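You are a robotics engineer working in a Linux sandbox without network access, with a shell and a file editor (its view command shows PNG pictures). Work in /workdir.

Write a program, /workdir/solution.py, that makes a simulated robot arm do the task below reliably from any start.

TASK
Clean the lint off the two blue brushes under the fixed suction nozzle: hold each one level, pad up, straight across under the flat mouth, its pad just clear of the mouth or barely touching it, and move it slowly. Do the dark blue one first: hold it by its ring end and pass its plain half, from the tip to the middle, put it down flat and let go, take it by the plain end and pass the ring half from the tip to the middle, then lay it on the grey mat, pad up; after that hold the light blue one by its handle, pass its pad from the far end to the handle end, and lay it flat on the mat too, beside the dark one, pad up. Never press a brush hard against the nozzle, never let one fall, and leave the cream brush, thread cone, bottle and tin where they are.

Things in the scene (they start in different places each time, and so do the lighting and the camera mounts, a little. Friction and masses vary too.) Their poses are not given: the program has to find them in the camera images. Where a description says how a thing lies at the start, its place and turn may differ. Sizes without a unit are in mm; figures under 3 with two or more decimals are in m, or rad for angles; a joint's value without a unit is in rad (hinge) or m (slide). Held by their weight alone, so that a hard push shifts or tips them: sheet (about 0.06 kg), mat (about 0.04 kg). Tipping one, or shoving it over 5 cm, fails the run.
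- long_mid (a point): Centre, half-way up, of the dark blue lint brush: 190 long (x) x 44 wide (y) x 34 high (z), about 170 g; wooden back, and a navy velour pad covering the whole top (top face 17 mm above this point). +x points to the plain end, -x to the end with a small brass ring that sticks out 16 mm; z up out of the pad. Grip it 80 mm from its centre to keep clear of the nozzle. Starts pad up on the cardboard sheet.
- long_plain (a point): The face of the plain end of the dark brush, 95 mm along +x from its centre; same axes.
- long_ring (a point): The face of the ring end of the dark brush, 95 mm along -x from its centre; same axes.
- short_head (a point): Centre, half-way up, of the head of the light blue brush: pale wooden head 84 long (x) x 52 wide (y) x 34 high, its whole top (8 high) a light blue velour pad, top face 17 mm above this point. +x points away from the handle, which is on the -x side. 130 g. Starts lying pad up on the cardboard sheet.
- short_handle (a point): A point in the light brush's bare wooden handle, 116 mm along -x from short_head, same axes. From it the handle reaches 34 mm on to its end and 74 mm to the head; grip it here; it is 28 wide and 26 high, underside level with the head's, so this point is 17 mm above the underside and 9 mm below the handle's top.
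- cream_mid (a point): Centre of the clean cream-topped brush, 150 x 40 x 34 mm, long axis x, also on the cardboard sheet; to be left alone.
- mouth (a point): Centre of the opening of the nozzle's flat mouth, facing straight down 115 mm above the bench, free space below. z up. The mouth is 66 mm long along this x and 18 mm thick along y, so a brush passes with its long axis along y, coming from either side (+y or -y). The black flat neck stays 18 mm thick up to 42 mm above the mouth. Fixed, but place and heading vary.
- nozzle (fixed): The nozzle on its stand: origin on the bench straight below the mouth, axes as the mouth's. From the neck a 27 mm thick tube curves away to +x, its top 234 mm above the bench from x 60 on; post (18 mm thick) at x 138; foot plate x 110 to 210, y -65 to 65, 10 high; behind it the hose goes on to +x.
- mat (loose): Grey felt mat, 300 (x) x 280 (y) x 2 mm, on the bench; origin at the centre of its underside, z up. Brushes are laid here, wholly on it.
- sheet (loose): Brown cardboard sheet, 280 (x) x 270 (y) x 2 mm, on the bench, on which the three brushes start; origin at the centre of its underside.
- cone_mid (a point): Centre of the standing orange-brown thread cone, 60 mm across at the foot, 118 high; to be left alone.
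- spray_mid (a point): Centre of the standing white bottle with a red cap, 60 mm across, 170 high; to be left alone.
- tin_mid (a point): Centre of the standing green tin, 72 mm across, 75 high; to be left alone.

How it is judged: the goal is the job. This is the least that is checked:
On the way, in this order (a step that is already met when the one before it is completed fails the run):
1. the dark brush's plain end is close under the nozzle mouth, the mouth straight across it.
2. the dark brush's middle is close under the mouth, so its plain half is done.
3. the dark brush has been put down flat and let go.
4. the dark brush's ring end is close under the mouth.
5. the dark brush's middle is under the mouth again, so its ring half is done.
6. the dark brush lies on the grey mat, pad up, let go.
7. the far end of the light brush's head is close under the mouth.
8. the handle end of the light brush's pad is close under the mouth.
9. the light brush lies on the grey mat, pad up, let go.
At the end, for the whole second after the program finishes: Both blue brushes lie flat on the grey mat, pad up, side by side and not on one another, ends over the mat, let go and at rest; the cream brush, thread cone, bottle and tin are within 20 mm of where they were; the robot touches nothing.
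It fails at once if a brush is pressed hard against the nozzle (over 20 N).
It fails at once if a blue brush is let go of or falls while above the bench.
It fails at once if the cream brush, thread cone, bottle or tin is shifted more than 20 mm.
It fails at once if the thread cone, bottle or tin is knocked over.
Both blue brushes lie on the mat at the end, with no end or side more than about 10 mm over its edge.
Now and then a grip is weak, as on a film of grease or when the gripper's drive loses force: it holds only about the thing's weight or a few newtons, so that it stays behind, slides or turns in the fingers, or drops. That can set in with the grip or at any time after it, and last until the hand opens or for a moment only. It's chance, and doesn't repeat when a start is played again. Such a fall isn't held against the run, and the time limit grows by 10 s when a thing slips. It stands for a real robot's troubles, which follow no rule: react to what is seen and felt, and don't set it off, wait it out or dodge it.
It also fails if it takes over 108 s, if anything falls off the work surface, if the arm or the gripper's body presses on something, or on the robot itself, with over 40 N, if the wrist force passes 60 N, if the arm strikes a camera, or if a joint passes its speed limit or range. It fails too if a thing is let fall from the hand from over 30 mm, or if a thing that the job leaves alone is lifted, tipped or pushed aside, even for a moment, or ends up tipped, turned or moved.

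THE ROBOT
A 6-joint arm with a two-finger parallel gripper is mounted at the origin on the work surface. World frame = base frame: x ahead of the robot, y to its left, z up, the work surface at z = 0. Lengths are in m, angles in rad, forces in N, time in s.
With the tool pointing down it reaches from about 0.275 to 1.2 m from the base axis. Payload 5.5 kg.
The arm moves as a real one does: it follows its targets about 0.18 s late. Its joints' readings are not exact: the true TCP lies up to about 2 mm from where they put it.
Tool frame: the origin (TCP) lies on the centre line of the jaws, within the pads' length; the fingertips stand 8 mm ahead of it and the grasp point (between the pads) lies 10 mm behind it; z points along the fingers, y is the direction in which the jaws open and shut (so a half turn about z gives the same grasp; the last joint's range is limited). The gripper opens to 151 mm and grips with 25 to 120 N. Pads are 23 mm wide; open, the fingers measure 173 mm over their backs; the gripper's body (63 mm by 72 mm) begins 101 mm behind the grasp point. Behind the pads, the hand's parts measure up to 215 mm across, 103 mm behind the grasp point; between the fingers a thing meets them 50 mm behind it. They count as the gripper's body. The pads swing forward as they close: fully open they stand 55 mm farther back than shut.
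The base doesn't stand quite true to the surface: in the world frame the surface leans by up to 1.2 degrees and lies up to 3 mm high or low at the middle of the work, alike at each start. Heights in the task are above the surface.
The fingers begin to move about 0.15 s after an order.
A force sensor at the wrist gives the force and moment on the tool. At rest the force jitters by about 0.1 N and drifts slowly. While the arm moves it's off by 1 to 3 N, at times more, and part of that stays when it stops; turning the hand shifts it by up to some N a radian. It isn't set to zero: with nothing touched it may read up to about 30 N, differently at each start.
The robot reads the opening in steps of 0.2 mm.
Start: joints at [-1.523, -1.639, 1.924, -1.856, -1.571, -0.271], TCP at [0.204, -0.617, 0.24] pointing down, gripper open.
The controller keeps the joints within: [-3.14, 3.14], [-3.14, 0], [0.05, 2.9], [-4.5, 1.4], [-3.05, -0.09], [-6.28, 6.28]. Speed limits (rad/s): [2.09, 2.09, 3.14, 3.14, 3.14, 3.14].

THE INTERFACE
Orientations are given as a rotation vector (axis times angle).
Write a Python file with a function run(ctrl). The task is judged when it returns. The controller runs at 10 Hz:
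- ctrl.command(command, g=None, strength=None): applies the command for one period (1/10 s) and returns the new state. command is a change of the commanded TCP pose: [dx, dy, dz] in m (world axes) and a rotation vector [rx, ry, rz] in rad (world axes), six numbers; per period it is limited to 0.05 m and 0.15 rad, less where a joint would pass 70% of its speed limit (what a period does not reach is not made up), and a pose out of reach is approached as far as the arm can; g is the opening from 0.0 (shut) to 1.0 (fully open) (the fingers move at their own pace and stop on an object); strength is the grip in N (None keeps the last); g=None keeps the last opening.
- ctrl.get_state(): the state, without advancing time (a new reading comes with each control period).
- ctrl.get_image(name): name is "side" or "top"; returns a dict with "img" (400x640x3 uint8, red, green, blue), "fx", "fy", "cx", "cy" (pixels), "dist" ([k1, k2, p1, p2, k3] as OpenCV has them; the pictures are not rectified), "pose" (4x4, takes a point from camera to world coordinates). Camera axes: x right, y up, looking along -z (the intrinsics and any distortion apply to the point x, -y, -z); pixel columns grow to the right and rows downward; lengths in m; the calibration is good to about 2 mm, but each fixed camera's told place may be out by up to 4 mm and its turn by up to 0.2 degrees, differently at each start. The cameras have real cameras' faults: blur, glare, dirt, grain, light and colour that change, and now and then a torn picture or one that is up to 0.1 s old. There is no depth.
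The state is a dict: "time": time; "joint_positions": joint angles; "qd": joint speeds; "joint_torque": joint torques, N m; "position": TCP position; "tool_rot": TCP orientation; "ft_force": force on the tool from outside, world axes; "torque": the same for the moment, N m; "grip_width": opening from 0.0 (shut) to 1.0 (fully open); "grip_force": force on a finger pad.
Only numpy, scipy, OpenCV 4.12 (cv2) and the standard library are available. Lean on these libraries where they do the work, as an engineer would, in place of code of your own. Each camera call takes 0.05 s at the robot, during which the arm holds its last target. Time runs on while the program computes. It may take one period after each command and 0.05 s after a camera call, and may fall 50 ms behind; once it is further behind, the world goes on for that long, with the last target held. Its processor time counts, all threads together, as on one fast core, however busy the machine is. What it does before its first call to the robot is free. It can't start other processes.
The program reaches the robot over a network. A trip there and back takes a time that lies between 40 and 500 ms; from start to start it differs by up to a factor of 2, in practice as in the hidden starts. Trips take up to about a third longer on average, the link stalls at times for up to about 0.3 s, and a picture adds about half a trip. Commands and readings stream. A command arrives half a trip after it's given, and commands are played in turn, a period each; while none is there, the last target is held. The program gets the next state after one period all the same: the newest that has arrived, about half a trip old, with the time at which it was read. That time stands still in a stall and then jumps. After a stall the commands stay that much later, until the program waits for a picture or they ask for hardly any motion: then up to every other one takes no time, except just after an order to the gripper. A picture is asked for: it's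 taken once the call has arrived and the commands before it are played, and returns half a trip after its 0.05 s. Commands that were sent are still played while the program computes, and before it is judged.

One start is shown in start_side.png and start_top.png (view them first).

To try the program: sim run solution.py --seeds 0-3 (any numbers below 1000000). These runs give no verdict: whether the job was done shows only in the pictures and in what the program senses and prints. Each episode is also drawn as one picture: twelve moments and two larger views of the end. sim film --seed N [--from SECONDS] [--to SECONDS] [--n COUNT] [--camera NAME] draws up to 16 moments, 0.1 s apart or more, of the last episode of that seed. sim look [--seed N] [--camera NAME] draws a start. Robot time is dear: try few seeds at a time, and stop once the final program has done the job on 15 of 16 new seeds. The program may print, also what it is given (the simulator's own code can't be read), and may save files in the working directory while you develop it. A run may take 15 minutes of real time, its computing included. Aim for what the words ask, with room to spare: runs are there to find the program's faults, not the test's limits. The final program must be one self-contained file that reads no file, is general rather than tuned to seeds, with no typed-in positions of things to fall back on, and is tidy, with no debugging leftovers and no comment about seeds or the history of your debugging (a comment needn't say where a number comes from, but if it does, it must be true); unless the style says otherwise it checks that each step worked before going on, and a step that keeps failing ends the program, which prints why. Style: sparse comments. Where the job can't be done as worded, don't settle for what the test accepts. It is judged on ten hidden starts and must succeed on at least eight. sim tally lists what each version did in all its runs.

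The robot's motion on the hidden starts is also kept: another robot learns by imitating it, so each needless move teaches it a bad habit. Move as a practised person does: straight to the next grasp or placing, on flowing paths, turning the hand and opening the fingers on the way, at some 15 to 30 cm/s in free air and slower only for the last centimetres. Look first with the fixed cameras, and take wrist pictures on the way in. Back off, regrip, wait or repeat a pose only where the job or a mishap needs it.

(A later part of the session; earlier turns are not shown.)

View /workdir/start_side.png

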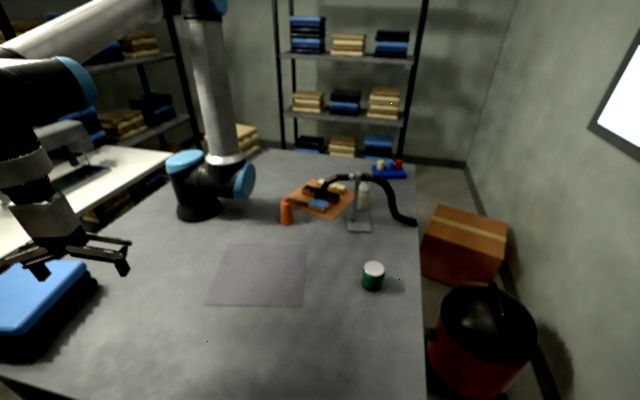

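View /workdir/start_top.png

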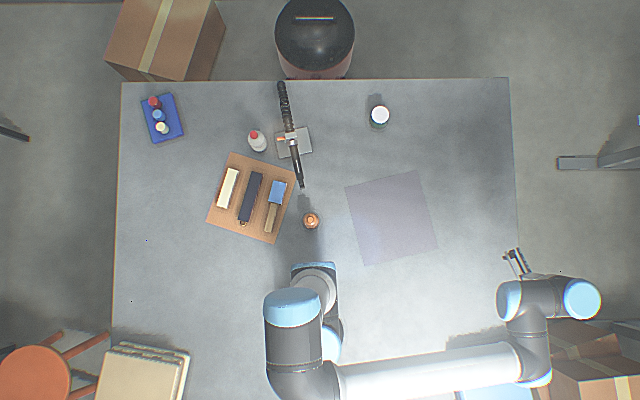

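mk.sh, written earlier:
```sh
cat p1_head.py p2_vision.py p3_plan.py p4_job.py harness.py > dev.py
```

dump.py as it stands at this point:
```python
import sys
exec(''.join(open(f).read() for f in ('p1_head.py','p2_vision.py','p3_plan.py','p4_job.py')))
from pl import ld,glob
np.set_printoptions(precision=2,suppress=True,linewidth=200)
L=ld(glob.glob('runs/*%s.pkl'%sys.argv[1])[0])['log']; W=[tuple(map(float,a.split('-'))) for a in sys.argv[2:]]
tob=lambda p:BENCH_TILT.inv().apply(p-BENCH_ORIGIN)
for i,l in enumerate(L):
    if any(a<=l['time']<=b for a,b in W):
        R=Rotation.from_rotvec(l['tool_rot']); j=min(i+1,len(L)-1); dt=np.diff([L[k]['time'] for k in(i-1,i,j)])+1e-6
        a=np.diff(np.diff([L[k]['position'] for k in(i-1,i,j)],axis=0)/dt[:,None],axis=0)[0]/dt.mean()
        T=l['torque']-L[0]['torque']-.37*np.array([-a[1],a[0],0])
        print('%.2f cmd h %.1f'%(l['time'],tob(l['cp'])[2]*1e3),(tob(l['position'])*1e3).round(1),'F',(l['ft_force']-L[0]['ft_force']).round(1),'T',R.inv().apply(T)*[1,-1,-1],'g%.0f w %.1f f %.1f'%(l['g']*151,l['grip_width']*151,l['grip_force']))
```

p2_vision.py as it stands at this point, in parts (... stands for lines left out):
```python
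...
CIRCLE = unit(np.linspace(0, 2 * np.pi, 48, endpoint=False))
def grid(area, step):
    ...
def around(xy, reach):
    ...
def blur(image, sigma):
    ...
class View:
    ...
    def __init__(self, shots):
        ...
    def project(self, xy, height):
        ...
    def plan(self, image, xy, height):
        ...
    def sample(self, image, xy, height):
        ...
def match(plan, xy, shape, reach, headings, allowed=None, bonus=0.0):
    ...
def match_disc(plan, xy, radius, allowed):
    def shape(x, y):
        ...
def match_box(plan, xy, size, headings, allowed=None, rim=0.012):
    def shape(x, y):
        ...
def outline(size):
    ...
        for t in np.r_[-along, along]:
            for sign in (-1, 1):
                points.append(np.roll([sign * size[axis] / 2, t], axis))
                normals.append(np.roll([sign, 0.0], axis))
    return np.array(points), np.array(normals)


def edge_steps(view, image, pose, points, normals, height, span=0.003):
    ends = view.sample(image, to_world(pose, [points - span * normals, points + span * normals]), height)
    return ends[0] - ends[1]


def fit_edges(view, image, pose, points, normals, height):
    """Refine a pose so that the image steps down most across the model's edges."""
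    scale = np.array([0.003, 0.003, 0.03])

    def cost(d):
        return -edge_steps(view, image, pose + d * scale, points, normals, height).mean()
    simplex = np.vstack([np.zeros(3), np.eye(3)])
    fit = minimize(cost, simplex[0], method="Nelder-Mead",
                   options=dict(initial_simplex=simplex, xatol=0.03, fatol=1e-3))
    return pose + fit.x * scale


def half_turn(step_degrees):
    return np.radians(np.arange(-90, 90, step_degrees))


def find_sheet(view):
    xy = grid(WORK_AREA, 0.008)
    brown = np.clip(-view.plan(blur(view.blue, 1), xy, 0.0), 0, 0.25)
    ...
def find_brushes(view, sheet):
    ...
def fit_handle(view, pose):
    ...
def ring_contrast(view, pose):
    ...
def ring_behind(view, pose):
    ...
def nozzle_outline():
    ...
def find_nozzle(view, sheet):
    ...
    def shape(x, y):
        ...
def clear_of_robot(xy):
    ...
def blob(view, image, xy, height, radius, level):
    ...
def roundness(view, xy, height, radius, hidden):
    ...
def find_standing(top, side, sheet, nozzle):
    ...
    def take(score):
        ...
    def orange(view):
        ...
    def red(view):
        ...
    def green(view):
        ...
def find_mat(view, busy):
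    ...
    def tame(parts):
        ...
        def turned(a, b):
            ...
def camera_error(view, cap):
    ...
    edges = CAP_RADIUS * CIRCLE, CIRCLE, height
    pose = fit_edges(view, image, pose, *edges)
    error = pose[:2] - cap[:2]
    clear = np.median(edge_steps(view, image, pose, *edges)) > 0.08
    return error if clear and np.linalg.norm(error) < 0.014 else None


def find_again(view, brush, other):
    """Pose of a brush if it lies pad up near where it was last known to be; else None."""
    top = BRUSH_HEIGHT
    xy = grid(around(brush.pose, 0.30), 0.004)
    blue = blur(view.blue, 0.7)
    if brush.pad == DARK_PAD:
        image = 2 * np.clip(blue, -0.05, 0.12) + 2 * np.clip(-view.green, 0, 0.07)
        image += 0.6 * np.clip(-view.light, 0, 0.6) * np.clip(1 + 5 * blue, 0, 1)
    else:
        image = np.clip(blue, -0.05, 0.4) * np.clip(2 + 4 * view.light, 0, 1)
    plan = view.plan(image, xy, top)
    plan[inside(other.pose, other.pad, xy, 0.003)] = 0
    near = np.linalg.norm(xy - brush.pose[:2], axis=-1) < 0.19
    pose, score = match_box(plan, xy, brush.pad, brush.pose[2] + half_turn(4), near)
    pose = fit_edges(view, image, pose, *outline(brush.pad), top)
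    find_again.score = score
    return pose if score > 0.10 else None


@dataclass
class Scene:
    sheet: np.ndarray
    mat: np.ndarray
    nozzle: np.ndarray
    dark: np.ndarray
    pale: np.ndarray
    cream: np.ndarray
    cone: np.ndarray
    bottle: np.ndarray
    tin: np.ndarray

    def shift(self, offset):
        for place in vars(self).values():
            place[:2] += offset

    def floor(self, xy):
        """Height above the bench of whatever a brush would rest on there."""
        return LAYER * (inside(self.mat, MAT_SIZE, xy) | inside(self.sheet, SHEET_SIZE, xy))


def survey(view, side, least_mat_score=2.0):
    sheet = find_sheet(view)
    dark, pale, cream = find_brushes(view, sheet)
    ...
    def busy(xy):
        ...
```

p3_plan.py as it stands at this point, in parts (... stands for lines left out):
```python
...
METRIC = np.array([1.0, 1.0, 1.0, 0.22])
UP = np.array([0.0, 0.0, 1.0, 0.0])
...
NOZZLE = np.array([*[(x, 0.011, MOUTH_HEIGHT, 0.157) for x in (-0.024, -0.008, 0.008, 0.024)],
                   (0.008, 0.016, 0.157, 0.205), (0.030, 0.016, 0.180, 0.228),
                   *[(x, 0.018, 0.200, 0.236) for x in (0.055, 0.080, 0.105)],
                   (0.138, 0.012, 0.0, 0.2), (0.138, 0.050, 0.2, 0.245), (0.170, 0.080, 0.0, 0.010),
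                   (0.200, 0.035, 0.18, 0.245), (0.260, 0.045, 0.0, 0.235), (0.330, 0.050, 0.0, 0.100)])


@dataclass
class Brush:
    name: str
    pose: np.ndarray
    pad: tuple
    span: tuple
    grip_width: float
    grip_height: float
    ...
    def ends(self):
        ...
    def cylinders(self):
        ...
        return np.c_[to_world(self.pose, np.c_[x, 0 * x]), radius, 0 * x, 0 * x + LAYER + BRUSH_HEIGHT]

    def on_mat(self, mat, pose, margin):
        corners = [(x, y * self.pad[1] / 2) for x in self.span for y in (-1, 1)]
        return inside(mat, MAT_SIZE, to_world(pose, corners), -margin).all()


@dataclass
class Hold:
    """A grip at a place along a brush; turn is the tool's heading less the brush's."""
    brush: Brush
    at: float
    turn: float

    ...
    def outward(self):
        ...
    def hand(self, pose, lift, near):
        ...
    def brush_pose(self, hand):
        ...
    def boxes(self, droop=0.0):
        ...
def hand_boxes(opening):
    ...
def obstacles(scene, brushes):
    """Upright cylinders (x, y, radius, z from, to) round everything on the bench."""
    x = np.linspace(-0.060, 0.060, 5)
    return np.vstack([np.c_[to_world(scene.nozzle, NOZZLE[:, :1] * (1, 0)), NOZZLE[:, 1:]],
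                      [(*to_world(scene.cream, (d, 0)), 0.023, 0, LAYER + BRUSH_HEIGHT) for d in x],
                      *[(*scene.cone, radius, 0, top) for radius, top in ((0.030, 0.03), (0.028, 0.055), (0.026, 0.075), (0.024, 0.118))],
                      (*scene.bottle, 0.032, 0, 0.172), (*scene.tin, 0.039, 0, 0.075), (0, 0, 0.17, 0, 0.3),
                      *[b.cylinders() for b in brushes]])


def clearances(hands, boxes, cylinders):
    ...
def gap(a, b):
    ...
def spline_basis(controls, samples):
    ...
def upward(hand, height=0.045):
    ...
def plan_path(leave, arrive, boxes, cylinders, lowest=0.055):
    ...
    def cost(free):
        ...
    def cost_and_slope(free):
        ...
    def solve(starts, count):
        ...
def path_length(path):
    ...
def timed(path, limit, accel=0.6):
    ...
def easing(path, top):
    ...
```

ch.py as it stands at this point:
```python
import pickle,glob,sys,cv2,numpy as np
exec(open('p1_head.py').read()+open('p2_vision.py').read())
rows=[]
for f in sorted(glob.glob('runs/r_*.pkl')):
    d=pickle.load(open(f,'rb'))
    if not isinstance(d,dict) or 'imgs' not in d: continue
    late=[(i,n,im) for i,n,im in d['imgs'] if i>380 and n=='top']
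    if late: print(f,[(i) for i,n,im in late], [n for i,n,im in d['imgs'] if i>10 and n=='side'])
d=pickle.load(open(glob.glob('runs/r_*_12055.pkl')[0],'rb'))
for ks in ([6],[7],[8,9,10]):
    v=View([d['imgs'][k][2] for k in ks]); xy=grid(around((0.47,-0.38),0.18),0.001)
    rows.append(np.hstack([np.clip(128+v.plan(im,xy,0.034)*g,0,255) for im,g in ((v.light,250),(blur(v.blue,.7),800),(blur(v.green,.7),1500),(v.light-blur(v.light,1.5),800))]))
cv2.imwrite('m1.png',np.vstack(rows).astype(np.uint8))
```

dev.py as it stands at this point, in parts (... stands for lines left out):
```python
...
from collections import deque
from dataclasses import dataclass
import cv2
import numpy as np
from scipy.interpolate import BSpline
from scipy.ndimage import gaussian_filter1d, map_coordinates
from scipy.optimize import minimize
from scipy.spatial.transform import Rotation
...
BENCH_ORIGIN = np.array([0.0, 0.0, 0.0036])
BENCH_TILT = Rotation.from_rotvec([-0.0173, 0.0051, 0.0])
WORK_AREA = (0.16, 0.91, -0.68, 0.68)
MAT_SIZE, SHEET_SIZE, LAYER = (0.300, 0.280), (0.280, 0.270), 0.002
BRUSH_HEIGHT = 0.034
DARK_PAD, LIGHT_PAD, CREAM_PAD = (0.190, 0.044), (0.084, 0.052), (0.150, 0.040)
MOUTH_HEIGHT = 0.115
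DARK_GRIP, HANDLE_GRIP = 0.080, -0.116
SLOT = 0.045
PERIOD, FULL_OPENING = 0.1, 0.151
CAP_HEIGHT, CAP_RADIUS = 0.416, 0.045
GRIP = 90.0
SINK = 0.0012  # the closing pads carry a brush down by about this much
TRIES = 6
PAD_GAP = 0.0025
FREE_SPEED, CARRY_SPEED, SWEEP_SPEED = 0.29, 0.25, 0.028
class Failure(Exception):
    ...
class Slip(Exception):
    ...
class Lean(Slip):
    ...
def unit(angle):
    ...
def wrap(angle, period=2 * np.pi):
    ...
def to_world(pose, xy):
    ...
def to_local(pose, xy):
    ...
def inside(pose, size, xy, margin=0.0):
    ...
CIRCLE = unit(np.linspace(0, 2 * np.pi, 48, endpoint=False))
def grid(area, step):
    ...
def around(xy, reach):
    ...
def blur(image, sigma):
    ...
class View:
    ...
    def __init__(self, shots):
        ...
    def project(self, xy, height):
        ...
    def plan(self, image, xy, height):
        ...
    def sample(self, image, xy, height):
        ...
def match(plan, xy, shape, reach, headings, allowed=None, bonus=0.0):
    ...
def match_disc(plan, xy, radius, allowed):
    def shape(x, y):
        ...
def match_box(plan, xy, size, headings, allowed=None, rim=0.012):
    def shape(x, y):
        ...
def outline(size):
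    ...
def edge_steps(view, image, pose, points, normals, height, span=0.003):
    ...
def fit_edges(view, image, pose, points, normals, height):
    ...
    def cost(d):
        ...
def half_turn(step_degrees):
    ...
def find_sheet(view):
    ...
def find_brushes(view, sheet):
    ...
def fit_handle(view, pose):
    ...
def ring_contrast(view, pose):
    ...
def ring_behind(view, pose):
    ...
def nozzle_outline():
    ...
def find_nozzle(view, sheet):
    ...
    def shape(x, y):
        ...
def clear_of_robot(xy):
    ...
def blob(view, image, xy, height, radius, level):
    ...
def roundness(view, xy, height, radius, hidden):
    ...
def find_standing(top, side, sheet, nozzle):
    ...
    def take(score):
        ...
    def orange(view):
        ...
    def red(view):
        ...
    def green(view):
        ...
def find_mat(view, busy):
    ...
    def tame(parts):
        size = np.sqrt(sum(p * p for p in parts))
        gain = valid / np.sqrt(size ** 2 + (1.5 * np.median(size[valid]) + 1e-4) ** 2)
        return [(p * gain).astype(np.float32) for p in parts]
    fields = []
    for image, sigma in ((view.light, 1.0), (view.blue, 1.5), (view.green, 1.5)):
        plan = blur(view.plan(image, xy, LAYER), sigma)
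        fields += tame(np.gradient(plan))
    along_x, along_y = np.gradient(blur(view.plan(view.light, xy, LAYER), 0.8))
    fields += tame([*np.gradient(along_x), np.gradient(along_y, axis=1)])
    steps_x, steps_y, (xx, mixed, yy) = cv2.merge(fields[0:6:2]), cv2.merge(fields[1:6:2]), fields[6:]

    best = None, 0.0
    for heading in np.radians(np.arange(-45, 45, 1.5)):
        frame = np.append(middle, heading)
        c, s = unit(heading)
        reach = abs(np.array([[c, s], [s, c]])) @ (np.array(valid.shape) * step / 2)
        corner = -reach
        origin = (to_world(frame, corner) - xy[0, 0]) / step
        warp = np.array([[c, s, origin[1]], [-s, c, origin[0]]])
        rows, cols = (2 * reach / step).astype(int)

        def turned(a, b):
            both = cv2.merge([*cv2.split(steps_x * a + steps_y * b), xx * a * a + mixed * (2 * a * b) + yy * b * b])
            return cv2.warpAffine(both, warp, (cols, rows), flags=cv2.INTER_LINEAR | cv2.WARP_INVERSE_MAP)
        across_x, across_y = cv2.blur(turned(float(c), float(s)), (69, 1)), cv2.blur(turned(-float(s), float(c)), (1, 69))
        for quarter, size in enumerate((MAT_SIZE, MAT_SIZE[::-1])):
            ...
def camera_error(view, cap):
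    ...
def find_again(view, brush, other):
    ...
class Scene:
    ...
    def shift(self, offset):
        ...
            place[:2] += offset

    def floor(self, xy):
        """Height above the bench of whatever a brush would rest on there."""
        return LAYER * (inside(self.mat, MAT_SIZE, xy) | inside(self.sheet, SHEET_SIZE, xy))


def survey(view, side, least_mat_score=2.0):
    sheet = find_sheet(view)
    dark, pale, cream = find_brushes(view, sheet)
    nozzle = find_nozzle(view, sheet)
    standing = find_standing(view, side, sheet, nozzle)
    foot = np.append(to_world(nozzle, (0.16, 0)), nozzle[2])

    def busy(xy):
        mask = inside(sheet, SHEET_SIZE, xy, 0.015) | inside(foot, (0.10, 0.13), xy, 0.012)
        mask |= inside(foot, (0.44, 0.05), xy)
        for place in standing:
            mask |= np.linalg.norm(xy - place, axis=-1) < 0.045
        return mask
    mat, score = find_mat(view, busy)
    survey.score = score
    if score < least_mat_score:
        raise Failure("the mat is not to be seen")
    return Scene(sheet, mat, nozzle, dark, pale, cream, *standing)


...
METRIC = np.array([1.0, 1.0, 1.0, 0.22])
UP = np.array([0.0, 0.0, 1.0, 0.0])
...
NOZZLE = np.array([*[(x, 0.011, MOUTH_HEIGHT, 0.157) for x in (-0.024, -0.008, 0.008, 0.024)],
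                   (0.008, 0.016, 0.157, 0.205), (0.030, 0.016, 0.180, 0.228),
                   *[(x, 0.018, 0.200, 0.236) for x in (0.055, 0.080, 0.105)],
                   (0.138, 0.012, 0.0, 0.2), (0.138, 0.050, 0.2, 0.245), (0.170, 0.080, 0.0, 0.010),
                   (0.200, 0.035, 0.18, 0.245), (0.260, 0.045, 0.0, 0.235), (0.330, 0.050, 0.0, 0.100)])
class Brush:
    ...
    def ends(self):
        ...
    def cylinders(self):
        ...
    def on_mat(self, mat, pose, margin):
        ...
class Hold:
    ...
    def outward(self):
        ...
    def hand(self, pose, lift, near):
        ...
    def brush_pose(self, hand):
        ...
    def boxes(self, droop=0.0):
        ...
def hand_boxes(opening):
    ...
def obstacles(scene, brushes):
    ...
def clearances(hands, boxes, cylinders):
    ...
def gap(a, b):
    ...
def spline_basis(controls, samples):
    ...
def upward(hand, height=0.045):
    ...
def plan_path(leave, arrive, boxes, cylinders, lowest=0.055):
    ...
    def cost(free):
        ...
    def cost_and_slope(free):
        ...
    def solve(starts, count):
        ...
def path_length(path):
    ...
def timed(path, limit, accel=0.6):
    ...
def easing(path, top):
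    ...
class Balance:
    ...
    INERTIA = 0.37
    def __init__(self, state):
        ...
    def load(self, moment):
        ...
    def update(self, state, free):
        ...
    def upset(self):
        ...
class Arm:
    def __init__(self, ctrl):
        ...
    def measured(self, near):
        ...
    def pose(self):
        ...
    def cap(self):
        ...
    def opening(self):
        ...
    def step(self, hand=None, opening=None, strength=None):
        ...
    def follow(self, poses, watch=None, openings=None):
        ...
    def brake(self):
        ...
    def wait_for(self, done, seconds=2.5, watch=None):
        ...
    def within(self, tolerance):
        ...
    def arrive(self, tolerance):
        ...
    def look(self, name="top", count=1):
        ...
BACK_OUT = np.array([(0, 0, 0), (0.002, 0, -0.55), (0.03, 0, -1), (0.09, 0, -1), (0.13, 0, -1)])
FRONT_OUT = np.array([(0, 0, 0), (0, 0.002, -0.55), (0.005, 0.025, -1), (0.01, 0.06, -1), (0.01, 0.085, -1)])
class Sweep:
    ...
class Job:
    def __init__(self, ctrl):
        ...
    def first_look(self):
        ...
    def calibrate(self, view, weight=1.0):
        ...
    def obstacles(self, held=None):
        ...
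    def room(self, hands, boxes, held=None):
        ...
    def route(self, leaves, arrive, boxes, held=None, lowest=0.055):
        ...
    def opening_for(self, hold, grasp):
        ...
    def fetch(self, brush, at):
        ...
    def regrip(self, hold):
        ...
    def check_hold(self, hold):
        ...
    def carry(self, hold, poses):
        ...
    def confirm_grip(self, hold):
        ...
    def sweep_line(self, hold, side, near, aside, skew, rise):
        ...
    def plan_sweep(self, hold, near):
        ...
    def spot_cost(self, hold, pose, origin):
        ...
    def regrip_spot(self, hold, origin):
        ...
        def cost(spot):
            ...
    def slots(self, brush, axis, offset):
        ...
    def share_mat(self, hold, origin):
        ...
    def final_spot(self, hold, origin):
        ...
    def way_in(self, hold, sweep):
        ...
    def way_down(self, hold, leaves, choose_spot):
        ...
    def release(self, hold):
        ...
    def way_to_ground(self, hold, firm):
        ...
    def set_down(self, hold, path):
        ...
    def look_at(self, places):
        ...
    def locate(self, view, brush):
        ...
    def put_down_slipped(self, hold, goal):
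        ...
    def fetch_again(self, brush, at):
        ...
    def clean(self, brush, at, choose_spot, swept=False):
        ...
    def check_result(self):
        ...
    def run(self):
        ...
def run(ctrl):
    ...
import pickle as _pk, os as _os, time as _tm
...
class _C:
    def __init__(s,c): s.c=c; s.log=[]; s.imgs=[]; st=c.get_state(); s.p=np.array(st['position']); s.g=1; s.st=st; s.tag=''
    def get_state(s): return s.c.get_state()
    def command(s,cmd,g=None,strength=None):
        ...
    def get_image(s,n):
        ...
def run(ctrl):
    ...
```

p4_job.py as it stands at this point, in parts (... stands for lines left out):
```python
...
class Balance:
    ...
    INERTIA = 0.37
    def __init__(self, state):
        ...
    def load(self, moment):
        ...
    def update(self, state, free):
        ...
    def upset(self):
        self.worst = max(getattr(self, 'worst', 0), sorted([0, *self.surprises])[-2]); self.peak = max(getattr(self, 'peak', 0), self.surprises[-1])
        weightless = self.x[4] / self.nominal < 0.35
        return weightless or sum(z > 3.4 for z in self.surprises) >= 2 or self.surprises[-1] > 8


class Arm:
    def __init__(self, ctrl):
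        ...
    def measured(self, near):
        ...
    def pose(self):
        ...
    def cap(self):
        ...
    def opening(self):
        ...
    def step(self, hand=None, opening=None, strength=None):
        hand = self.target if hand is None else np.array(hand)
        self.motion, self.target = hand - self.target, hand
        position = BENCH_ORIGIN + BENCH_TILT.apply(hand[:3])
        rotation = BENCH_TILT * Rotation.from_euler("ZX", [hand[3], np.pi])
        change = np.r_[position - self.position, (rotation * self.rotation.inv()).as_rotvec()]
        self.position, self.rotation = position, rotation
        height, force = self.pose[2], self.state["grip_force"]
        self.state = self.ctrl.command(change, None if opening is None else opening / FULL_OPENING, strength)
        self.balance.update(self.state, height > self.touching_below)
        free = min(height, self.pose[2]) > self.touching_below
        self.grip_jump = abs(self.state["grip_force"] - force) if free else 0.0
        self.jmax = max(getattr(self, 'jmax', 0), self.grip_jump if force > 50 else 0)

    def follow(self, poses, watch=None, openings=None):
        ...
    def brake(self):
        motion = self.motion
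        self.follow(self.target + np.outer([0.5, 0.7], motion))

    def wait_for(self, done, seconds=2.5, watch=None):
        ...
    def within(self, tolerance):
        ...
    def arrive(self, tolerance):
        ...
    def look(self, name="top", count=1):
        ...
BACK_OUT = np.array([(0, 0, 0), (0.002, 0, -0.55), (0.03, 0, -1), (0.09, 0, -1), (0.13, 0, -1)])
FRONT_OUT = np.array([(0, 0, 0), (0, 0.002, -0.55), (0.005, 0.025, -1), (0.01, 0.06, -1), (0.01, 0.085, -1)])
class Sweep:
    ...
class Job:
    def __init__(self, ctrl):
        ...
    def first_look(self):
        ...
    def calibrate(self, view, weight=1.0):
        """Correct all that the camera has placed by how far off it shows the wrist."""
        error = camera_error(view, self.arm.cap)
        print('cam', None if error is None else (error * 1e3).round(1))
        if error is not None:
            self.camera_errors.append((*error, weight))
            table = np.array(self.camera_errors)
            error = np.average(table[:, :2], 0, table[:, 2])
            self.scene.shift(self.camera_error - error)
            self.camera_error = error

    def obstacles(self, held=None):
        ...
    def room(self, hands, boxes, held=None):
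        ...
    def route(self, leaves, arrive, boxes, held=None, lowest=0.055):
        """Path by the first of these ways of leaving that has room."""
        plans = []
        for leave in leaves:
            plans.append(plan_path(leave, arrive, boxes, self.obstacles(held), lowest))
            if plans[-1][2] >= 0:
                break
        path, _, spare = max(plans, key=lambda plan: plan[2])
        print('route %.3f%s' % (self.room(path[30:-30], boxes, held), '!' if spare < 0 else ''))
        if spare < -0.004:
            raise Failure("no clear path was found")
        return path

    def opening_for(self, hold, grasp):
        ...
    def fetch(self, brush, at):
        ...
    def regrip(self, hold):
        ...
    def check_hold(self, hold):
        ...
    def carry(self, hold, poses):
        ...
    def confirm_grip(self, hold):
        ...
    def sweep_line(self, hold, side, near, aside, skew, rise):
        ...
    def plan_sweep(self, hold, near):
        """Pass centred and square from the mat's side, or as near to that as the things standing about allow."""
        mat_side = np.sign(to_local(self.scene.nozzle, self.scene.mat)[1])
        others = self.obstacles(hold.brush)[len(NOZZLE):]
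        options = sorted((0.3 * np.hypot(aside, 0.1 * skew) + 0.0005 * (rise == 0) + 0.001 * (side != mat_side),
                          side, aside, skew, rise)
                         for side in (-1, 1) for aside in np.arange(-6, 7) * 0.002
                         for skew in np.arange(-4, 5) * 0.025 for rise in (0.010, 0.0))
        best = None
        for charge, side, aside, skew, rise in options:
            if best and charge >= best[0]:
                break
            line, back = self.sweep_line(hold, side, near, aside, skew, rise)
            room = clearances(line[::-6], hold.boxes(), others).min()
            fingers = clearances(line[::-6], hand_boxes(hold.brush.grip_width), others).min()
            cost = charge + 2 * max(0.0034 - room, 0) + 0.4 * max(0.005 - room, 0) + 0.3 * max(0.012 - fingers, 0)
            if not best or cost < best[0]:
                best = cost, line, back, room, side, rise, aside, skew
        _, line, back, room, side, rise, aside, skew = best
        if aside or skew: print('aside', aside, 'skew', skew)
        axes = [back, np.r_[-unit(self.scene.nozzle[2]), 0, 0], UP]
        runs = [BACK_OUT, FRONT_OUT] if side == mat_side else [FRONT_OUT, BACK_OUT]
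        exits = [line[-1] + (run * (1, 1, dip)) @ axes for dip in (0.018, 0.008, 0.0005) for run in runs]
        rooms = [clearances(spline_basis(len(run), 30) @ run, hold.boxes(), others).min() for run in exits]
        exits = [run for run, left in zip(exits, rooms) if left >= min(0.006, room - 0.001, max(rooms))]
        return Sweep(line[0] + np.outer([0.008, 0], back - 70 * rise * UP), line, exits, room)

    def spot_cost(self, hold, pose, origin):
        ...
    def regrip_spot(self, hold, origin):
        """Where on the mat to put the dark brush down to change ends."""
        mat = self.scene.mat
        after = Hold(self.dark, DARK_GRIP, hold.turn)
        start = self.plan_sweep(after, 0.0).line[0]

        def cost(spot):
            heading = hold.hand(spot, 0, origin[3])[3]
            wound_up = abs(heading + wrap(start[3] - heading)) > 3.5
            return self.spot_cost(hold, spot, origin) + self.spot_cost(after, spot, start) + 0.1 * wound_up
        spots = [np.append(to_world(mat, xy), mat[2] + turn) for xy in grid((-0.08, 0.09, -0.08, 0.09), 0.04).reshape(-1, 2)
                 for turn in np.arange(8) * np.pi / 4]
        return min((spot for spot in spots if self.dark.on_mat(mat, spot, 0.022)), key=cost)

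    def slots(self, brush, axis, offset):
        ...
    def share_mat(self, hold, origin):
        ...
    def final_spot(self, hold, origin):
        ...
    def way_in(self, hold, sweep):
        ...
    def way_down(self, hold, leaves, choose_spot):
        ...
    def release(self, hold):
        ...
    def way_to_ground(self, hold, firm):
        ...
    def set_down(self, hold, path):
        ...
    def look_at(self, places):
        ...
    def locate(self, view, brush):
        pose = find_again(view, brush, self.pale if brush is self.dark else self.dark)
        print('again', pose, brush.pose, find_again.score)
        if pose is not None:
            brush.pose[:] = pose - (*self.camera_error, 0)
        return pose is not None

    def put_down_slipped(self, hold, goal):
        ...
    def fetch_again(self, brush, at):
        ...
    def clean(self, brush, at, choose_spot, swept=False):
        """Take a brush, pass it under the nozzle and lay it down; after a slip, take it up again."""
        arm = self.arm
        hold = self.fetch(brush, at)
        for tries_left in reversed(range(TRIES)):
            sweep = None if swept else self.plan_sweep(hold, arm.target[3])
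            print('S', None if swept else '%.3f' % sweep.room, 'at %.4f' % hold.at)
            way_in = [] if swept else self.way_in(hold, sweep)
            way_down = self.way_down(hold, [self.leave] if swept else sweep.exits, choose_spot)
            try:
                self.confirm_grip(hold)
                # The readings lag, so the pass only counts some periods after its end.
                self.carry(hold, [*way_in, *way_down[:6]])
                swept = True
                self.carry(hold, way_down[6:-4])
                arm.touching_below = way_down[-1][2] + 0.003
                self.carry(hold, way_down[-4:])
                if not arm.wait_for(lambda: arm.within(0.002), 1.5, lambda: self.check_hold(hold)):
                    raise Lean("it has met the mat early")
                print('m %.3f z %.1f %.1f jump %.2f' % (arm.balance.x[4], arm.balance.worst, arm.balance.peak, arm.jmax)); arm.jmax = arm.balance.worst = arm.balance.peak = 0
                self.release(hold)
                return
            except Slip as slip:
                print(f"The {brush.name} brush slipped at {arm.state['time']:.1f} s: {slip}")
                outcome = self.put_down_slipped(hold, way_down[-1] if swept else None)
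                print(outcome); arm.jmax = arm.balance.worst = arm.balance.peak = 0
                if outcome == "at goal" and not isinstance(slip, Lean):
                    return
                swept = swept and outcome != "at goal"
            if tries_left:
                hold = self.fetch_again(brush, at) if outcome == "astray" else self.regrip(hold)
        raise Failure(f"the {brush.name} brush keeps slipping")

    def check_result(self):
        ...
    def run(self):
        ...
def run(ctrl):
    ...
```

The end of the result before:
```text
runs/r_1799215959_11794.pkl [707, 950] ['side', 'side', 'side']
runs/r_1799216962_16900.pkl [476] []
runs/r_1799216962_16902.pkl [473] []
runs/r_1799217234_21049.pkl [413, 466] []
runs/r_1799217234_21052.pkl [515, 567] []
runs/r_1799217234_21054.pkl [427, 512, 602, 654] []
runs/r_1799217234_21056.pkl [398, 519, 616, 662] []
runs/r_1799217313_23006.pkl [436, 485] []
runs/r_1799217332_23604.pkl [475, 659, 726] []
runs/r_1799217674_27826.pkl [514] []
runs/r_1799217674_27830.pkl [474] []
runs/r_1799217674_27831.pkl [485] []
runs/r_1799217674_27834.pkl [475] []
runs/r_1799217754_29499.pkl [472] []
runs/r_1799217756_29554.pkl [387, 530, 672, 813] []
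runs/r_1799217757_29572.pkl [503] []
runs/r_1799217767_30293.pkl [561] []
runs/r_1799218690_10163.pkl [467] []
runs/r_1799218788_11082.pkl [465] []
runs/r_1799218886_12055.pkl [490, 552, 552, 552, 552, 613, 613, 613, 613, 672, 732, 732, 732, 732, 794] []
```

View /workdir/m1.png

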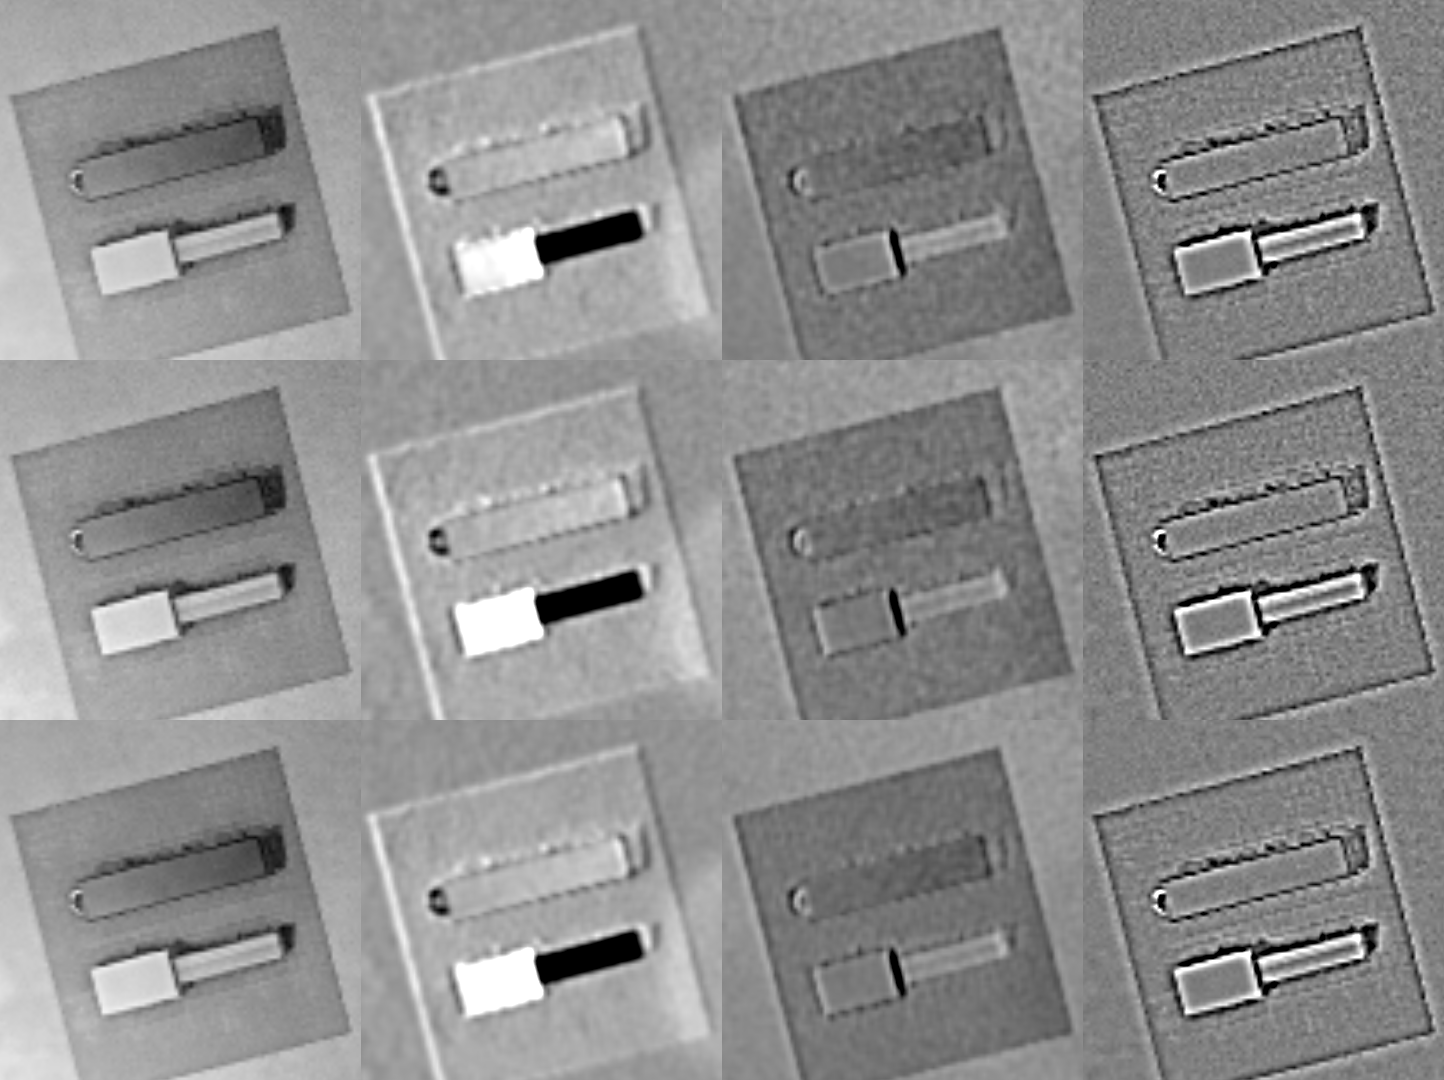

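```bash
cd /workdir; cp p2_vision.py p2_old.py; python3 - <<'E'
s=open('p2_vision.py').read()
old=s[s.index('def edge_steps'):s.index('def half_turn')]
new='''def edge_steps(view, image, pose, points, normals, height, span=0.003):
    ends = view.sample(image, to_world(pose, [points - span * normals, points + span * normals]), height)
    return ends[0] - ends[1]


def refine(pose, merit):
    scale = np.array([0.003, 0.003, 0.03])
    simplex = np.vstack([np.zeros(3), np.eye(3)])
    fit = minimize(lambda d: -merit(pose + d * scale), simplex[0], method="Nelder-Mead",
                   options=dict(initial_simplex=simplex, xatol=0.03, fatol=1e-3))
    return pose + fit.x * scale


def fit_edges(view, image, pose, points, normals, height):
    """Refine a pose so that the image steps down most across the model's edges."""
    return refine(pose, lambda p: edge_steps(view, image, p, points, normals, height).mean())


'''
s=s.replace(old,new)
old=s[s.index('def find_again'):s.index('@dataclass\nclass Scene')]
new='''def find_again(view, brush, other):
    """Pose of a brush if it lies pad up near where it was last known to be; else None."""
    top = BRUSH_HEIGHT
    xy = grid(around(brush.pose, 0.30), 0.004)
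    blue = blur(view.blue, 0.7)
    if brush.pad == DARK_PAD:
        image = 2 * np.clip(blue, -0.05, 0.12) + 2 * np.clip(-view.green, 0, 0.07)
        image += 0.6 * np.clip(-view.light, 0, 0.6) * np.clip(1 + 5 * blue, 0, 1)
    else:
        image = np.clip(blue, -0.05, 0.4) * np.clip(2 + 4 * view.light, 0, 1)
    plan = view.plan(image, xy, top)
    plan[inside(other.pose, other.pad, xy, 0.003)] = 0
    near = np.linalg.norm(xy - brush.pose[:2], axis=-1) < 0.19
    pose, score = match_box(plan, xy, brush.pad, brush.pose[2] + half_turn(4), near)
    find_again.score = score
    if score < 0.06:
        return None
    if brush.pad == DARK_PAD:
        return fit_dark(view, image, pose)
    return fit_edges(view, image, pose, *outline(brush.pad), top)


def fit_dark(view, image, pose):
    """Under glare the dark pad is as grey as the mat; then its thin dark rim and the brass ring place it."""
    points, normals = outline(DARK_PAD)
    rim = blur(np.clip(cv2.morphologyEx(view.light, cv2.MORPH_BLACKHAT, np.ones((3, 3))), 0, 0.2), 0.6)
    brass = np.clip(blur(view.blue, 3) - blur(view.blue, 1), 0, 0.1)

    def merit(p):
        ring = view.sample(brass, to_world(p, [(-0.102, 0.0)]), 0.017)[0]
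        return (edge_steps(view, image, p, points, normals, BRUSH_HEIGHT).mean() + RW * ring
                + KW * view.sample(rim, to_world(p, points), BRUSH_HEIGHT).mean())
    starts = [np.append(to_world(pose, xy), pose[2] + turn)
              for xy in grid((-0.048, 0.049, -0.012, 0.013), 0.004).reshape(-1, 2) for turn in (-0.1, -0.05, 0, 0.05, 0.1)]
    return max((refine(start, merit) for start in sorted(starts, key=merit)[-3:]), key=merit)


'''
s=s.replace(old,new)
open('p2_try.py','w').write(s)
E
cat > fa.py <<'E'
import pickle,glob,sys,cv2,numpy as np,time
exec(open('p1_head.py').read()+open('p2_try.py').read()+open('p3_plan.py').read())
RW,KW=float(sys.argv[1]),float(sys.argv[2])
tiles=[]
for f in sorted(glob.glob('runs/r_*.pkl')):
    d=pickle.load(open(f,'rb'))
    if not isinstance(d,dict) or 'imgs' not in d or '11794' in f or '29554' in f: continue
    late=[(i,im) for i,n,im in d['imgs'] if i>380 and n=='top']
    if not late: continue
    if '12055' not in f: late=late[-1:]
    else: late=late[:2]+late[5:6]
    for i,im in late:
        L=d['log'][:min(i,490 if '12055' in f else i)]
        def last(w):
            s=[s for s in L if s['grip_force']>70 and abs(s['grip_width']*.151-w)<.006][-1]
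            p=BENCH_TILT.inv().apply(s['position']-BENCH_ORIGIN); x=Rotation.from_rotvec(s['tool_rot']).apply([1,0,0]); return p[:2],np.arctan2(x[1],x[0])
        v=View([im]); 
        p,h=last(.042); q,g=last(.026)
        pale=max([np.r_[q+.116*unit(a),a] for a in (g,g+np.pi)],key=lambda P:v.sample(blur(v.blue,2),P[None,:2],.034)[0])
        dk=min([np.r_[p-.08*unit(a),a] for a in (h,h+np.pi)],key=lambda P:np.linalg.norm(P[:2]-to_world(pale,(-.054,0))))
        D=Brush('d',dk,DARK_PAD,(0,0),0,0,0);P=Brush('p',pale,LIGHT_PAD,(0,0),0,0,0)
        t=time.process_time(); r=find_again(v,D,P); t=time.process_time()-t; sc=find_again.score
        r2=find_again(v,P,D)
        print(f[-9:],i,'%.2f %.2f'%(sc,find_again.score),None if r is None else (to_local(dk,r)*1e3).round(),None if r is None else round(wrap(r[2]-dk[2]),3),'pale',(to_local(dk,r2)*1e3-to_local(dk,pale)*1e3).round(),'%.2fs'%t)
        xy=grid(around(dk,.15),.001); t=np.ascontiguousarray(v.plan(im['img'],xy,.034)[...,::-1])
        if r is not None:
            c=to_world(r,np.array([(1,1),(1,-1),(-1,-1),(-1,1)])*np.array(DARK_PAD)/2); 
            for a in ((c-xy[0,0])/.001)[:,::-1].astype(int): cv2.circle(t,tuple(map(int,a)),2,(0,0,255),-1)
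        tiles.append(cv2.resize(t,(300,300)))
while len(tiles)%5: tiles.append(tiles[0]*0)
cv2.imwrite('m1.png',np.vstack([np.hstack(tiles[i:i+5]) for i in range(0,len(tiles),5)]))
E
export OMP_NUM_THREADS=1; python3 fa.py 0 0; python3 fa.py 0.5 1.5
```

View /workdir/m1.png

```text
16900.pkl 476 0.27 0.34 [4. 3.] -0.003 pale [ 4. -3.] 0.52s
16902.pkl 473 0.38 0.33 [ 1. -2.] -0.005 pale [-3. -5.] 0.47s
21049.pkl 466 0.25 0.19 [-1.  0.] 0.005 pale [-1.  0.] 0.44s
21052.pkl 567 0.43 0.33 [4. 2.] 0.0 pale [-3.  5.] 0.52s
21054.pkl 654 0.30 0.17 [ 3. -3.] -0.004 pale [ -4. -10.] 0.43s
21056.pkl 662 0.30 0.18 [-1. -4.] -0.009 pale [ 2. -4.] 0.50s
23006.pkl 485 0.26 0.31 [-1. -3.] -0.003 pale [-4. -2.] 0.47s
23604.pkl 726 0.32 0.30 [-3.  3.] -0.004 pale [-6.  2.] 0.45s
27826.pkl 514 0.20 0.34 [ 6. -3.] -0.026 pale [ 5. -9.] 0.48s
27830.pkl 474 0.19 0.32 [-4.  3.] 0.006 pale [-10.   5.] 0.41s
27831.pkl 485 0.42 0.28 [ 9. -4.] 0.011 pale [9. 0.] 0.42s
27834.pkl 475 0.34 0.34 [ 2. -2.] 0.006 pale [-1.  3.] 0.44s
29499.pkl 472 0.41 0.34 [-1. -5.] 0.007 pale [-4. -7.] 0.50s
29572.pkl 503 0.18 0.32 [-1. -1.] 0.003 pale [-4. -0.] 0.44s
30293.pkl 561 0.37 0.33 [8. 2.] -0.011 pale [ 8. -5.] 0.48s
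10163.pkl 467 0.34 0.23 [ 5. -6.] -0.007 pale [ 14. -10.] 0.47s
11082.pkl 465 0.30 0.32 [-2. -6.] 0.005 pale [-2. -4.] 0.40s
12055.pkl 490 0.10 0.11 [19.  5.] -0.015 pale [-0.  2.] 0.40s
12055.pkl 552 0.10 0.19 [20. 13.] -0.045 pale [-0.  3.] 0.39s
12055.pkl 613 0.10 0.19 [19.  5.] -0.016 pale [-0.  3.] 0.39s
16900.pkl 476 0.27 0.34 [4. 3.] -0.008 pale [ 4. -3.] 0.46s
16902.pkl 473 0.38 0.33 [ 1. -2.] -0.009 pale [-3. -5.] 0.41s
21049.pkl 466 0.25 0.19 [-0. -0.] 0.006 pale [-1.  0.] 0.43s
21052.pkl 567 0.43 0.33 [-4.  2.] -0.001 pale [-3.  5.] 0.49s
21054.pkl 654 0.30 0.17 [-2. -3.] 0.002 pale [ -4. -10.] 0.37s
21056.pkl 662 0.30 0.18 [-1. -4.] -0.009 pale [ 2. -4.] 0.47s
23006.pkl 485 0.26 0.31 [-3. -3.] -0.002 pale [-4. -2.] 0.43s
23604.pkl 726 0.32 0.30 [-6.  4.] -0.008 pale [-6.  2.] 0.42s
27826.pkl 514 0.20 0.34 [ 6. -2.] -0.042 pale [ 5. -9.] 0.46s
27830.pkl 474 0.19 0.32 [-6.  3.] 0.006 pale [-10.   5.] 0.47s
27831.pkl 485 0.42 0.28 [ 9. -4.] 0.01 pale [9. 0.] 0.49s
27834.pkl 475 0.34 0.34 [ 3. -2.] 0.008 pale [-1.  3.] 0.50s
29499.pkl 472 0.41 0.34 [-2. -5.] 0.004 pale [-4. -7.] 0.47s
29572.pkl 503 0.18 0.32 [-1. -1.] 0.005 pale [-4. -0.] 0.50s
30293.pkl 561 0.37 0.33 [8. 2.] -0.016 pale [ 8. -5.] 0.50s
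10163.pkl 467 0.34 0.23 [ 5. -6.] -0.008 pale [ 14. -10.] 0.54s
11082.pkl 465 0.30 0.32 [-2. -6.] 0.004 pale [-2. -4.] 0.41s
12055.pkl 490 0.10 0.11 [-0.  5.] -0.016 pale [-0.  2.] 0.47s
12055.pkl 552 0.10 0.19 [-1.  5.] -0.021 pale [-0.  3.] 0.46s
12055.pkl 613 0.10 0.19 [-1.  5.] -0.019 pale [-0.  3.] 0.48s
```

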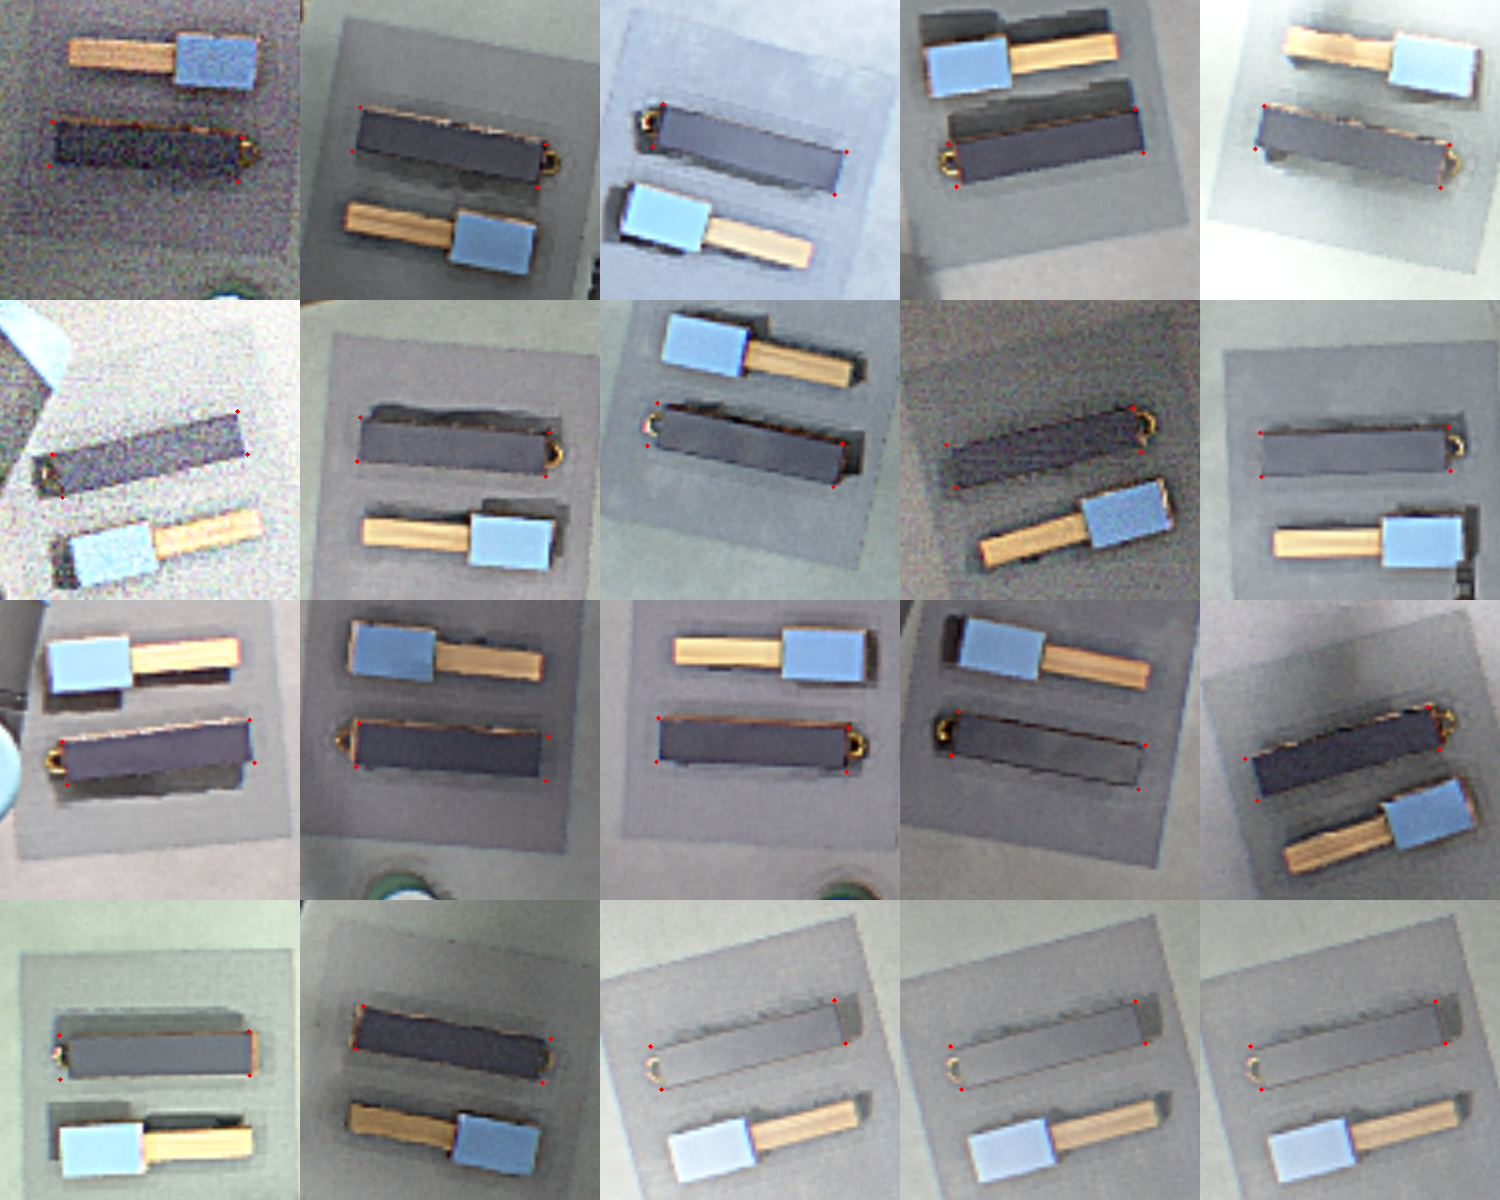

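```bash
cd /workdir; cat p1_head.py p2_try.py p3_plan.py p4_job.py > solution.py; python3 - <<'E'
import re
s=open('solution.py').read()
def rep(a,b,n=1):
    global s
    assert s.count(a)==n,(a,s.count(a)); s=s.replace(a,b)
def drop(start):
    global s
    lines=s.split('\n'); keep=[l for l in lines if not l.strip().startswith(start)]
    assert len(keep)==len(lines)-1,start; s='\n'.join(keep)
for d in ["find_again.score =","survey.score =","self.worst =","self.jmax =","print('cam'","print('route","if aside or skew: print","print('again'","print('S'","print('m ","print(outcome)"]: drop(d)
rep("RW * ring","0.5 * ring"); rep("KW * view","1.5 * view"); rep("score < 0.06:\n        return None","score < 0.08:\n        return None")
rep("best = cost, line, back, room, side, rise, aside, skew\n        _, line, back, room, side, rise, aside, skew = best","best = cost, line, back, room, side, rise\n        _, line, back, room, side, rise = best")
rep('''    starts = [np.append(to_world(pose, xy), pose[2] + turn)
              for xy in grid((-0.048, 0.049, -0.012, 0.013), 0.004).reshape(-1, 2) for turn in (-0.1, -0.05, 0, 0.05, 0.1)]
''','''    places = to_world(pose, grid((-0.048, 0.049, -0.012, 0.013), 0.004).reshape(-1, 2))
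    starts = [np.append(xy, pose[2] + turn) for xy in places for turn in np.linspace(-0.1, 0.1, 5)]
''')
rep('''        across_x, across_y = cv2.blur(turned(float(c), float(s)), (69, 1)), cv2.blur(turned(-float(s), float(c)), (1, 69))
''','''        across_x = cv2.blur(turned(float(c), float(s)), (69, 1))
        across_y = cv2.blur(turned(-float(s), float(c)), (1, 69))
''')
rep('''    x = np.linspace(-0.060, 0.060, 5)
''','''    x = np.linspace(-0.060, 0.060, 5)
    cone_steps = (0.030, 0.030), (0.028, 0.055), (0.026, 0.075), (0.024, 0.118)
''')
rep("for radius, top in ((0.030, 0.03), (0.028, 0.055), (0.026, 0.075), (0.024, 0.118))]","for radius, top in cone_steps]")
rep('''        spots = [np.append(to_world(mat, xy), mat[2] + turn) for xy in grid((-0.08, 0.09, -0.08, 0.09), 0.04).reshape(-1, 2)
                 for turn in np.arange(8) * np.pi / 4]
''','''        places = to_world(mat, grid((-0.08, 0.09, -0.08, 0.09), 0.04).reshape(-1, 2))
        spots = [np.append(xy, mat[2] + turn) for xy in places for turn in np.arange(8) * np.pi / 4]
''')
rep('''        motion = self.motion
        self.follow(self.target + np.outer([0.5, 0.7], motion))''','''        self.follow(self.target + np.outer([0.5, 0.7], self.motion))''')
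rep("def survey(view, side, least_mat_score=2.0):","def survey(view, side, least_mat_score):")
rep("\n\n\n\n","\n\n\n",s.count("\n\n\n\n"))
open('solution.py','w').write(s)
E
awk 'length>120{print FILENAME": "FNR}' solution.py; grep -n 'print' solution.py; python3 -m pyflakes solution.py 2>&1 | head; python3 - <<'E'
import ast,re,collections
s=open('/workdir/solution.py').read(); t=ast.parse(s)
names=collections.Counter(re.findall(r'[A-Za-z_]\w*',s))
for n in ast.walk(t):
    if isinstance(n,(ast.FunctionDef,ast.ClassDef)) and names[n.name]<2: print('unused',n.name)
    if isinstance(n,ast.Name) and isinstance(n.ctx,ast.Store) and names[n.id]<2: print('unused',n.id)
    if isinstance(n,ast.FunctionDef):
        st={x.id for x in ast.walk(n) if isinstance(x,ast.Name) and isinstance(x.ctx,ast.Store)}|{a.arg for a in n.args.args}
        ld={x.id for x in ast.walk(n) if isinstance(x,ast.Name) and isinstance(x.ctx,ast.Load)}
        if st-ld-{'_','self'}: print(n.name,st-ld)
E
echo 'cat solution.py harness.py > dev.py' > mk.sh; sh mk.sh; grep -n -B3 '^# ----' solution.py | head -30; wc -l solution.py
```

```text
1135:                print(f"The {brush.name} brush slipped at {arm.state['time']:.1f} s: {slip}")
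1148:                print(f"The camera can't confirm that the {brush.name} brush lies on the mat")
1150:                print(f"The {brush.name} brush isn't wholly on the mat and is laid again")
1166:        print("Stopped:", failure)
67-    return np.all(np.abs(to_local(pose, xy)) < np.array(size) / 2 + margin, -1)
68-
69-
70:# ---------------------------------------------------------------- vision
--
497-    return Scene(sheet, mat, nozzle, dark, pale, cream, *standing)
498-
499-
500:# ---------------------------------------------------------------- planning
--
690-    return np.minimum(top, np.minimum(0.04 + 5 * s, 0.025 + 5 * (s[-1] - s)))
691-
692-
693:# ---------------------------------------------------------------- robot
--
810-        return View([self.ctrl.get_image(name) for _ in range(count)])
811-
812-
813:# ---------------------------------------------------------------- the job
1166 solution.py
```

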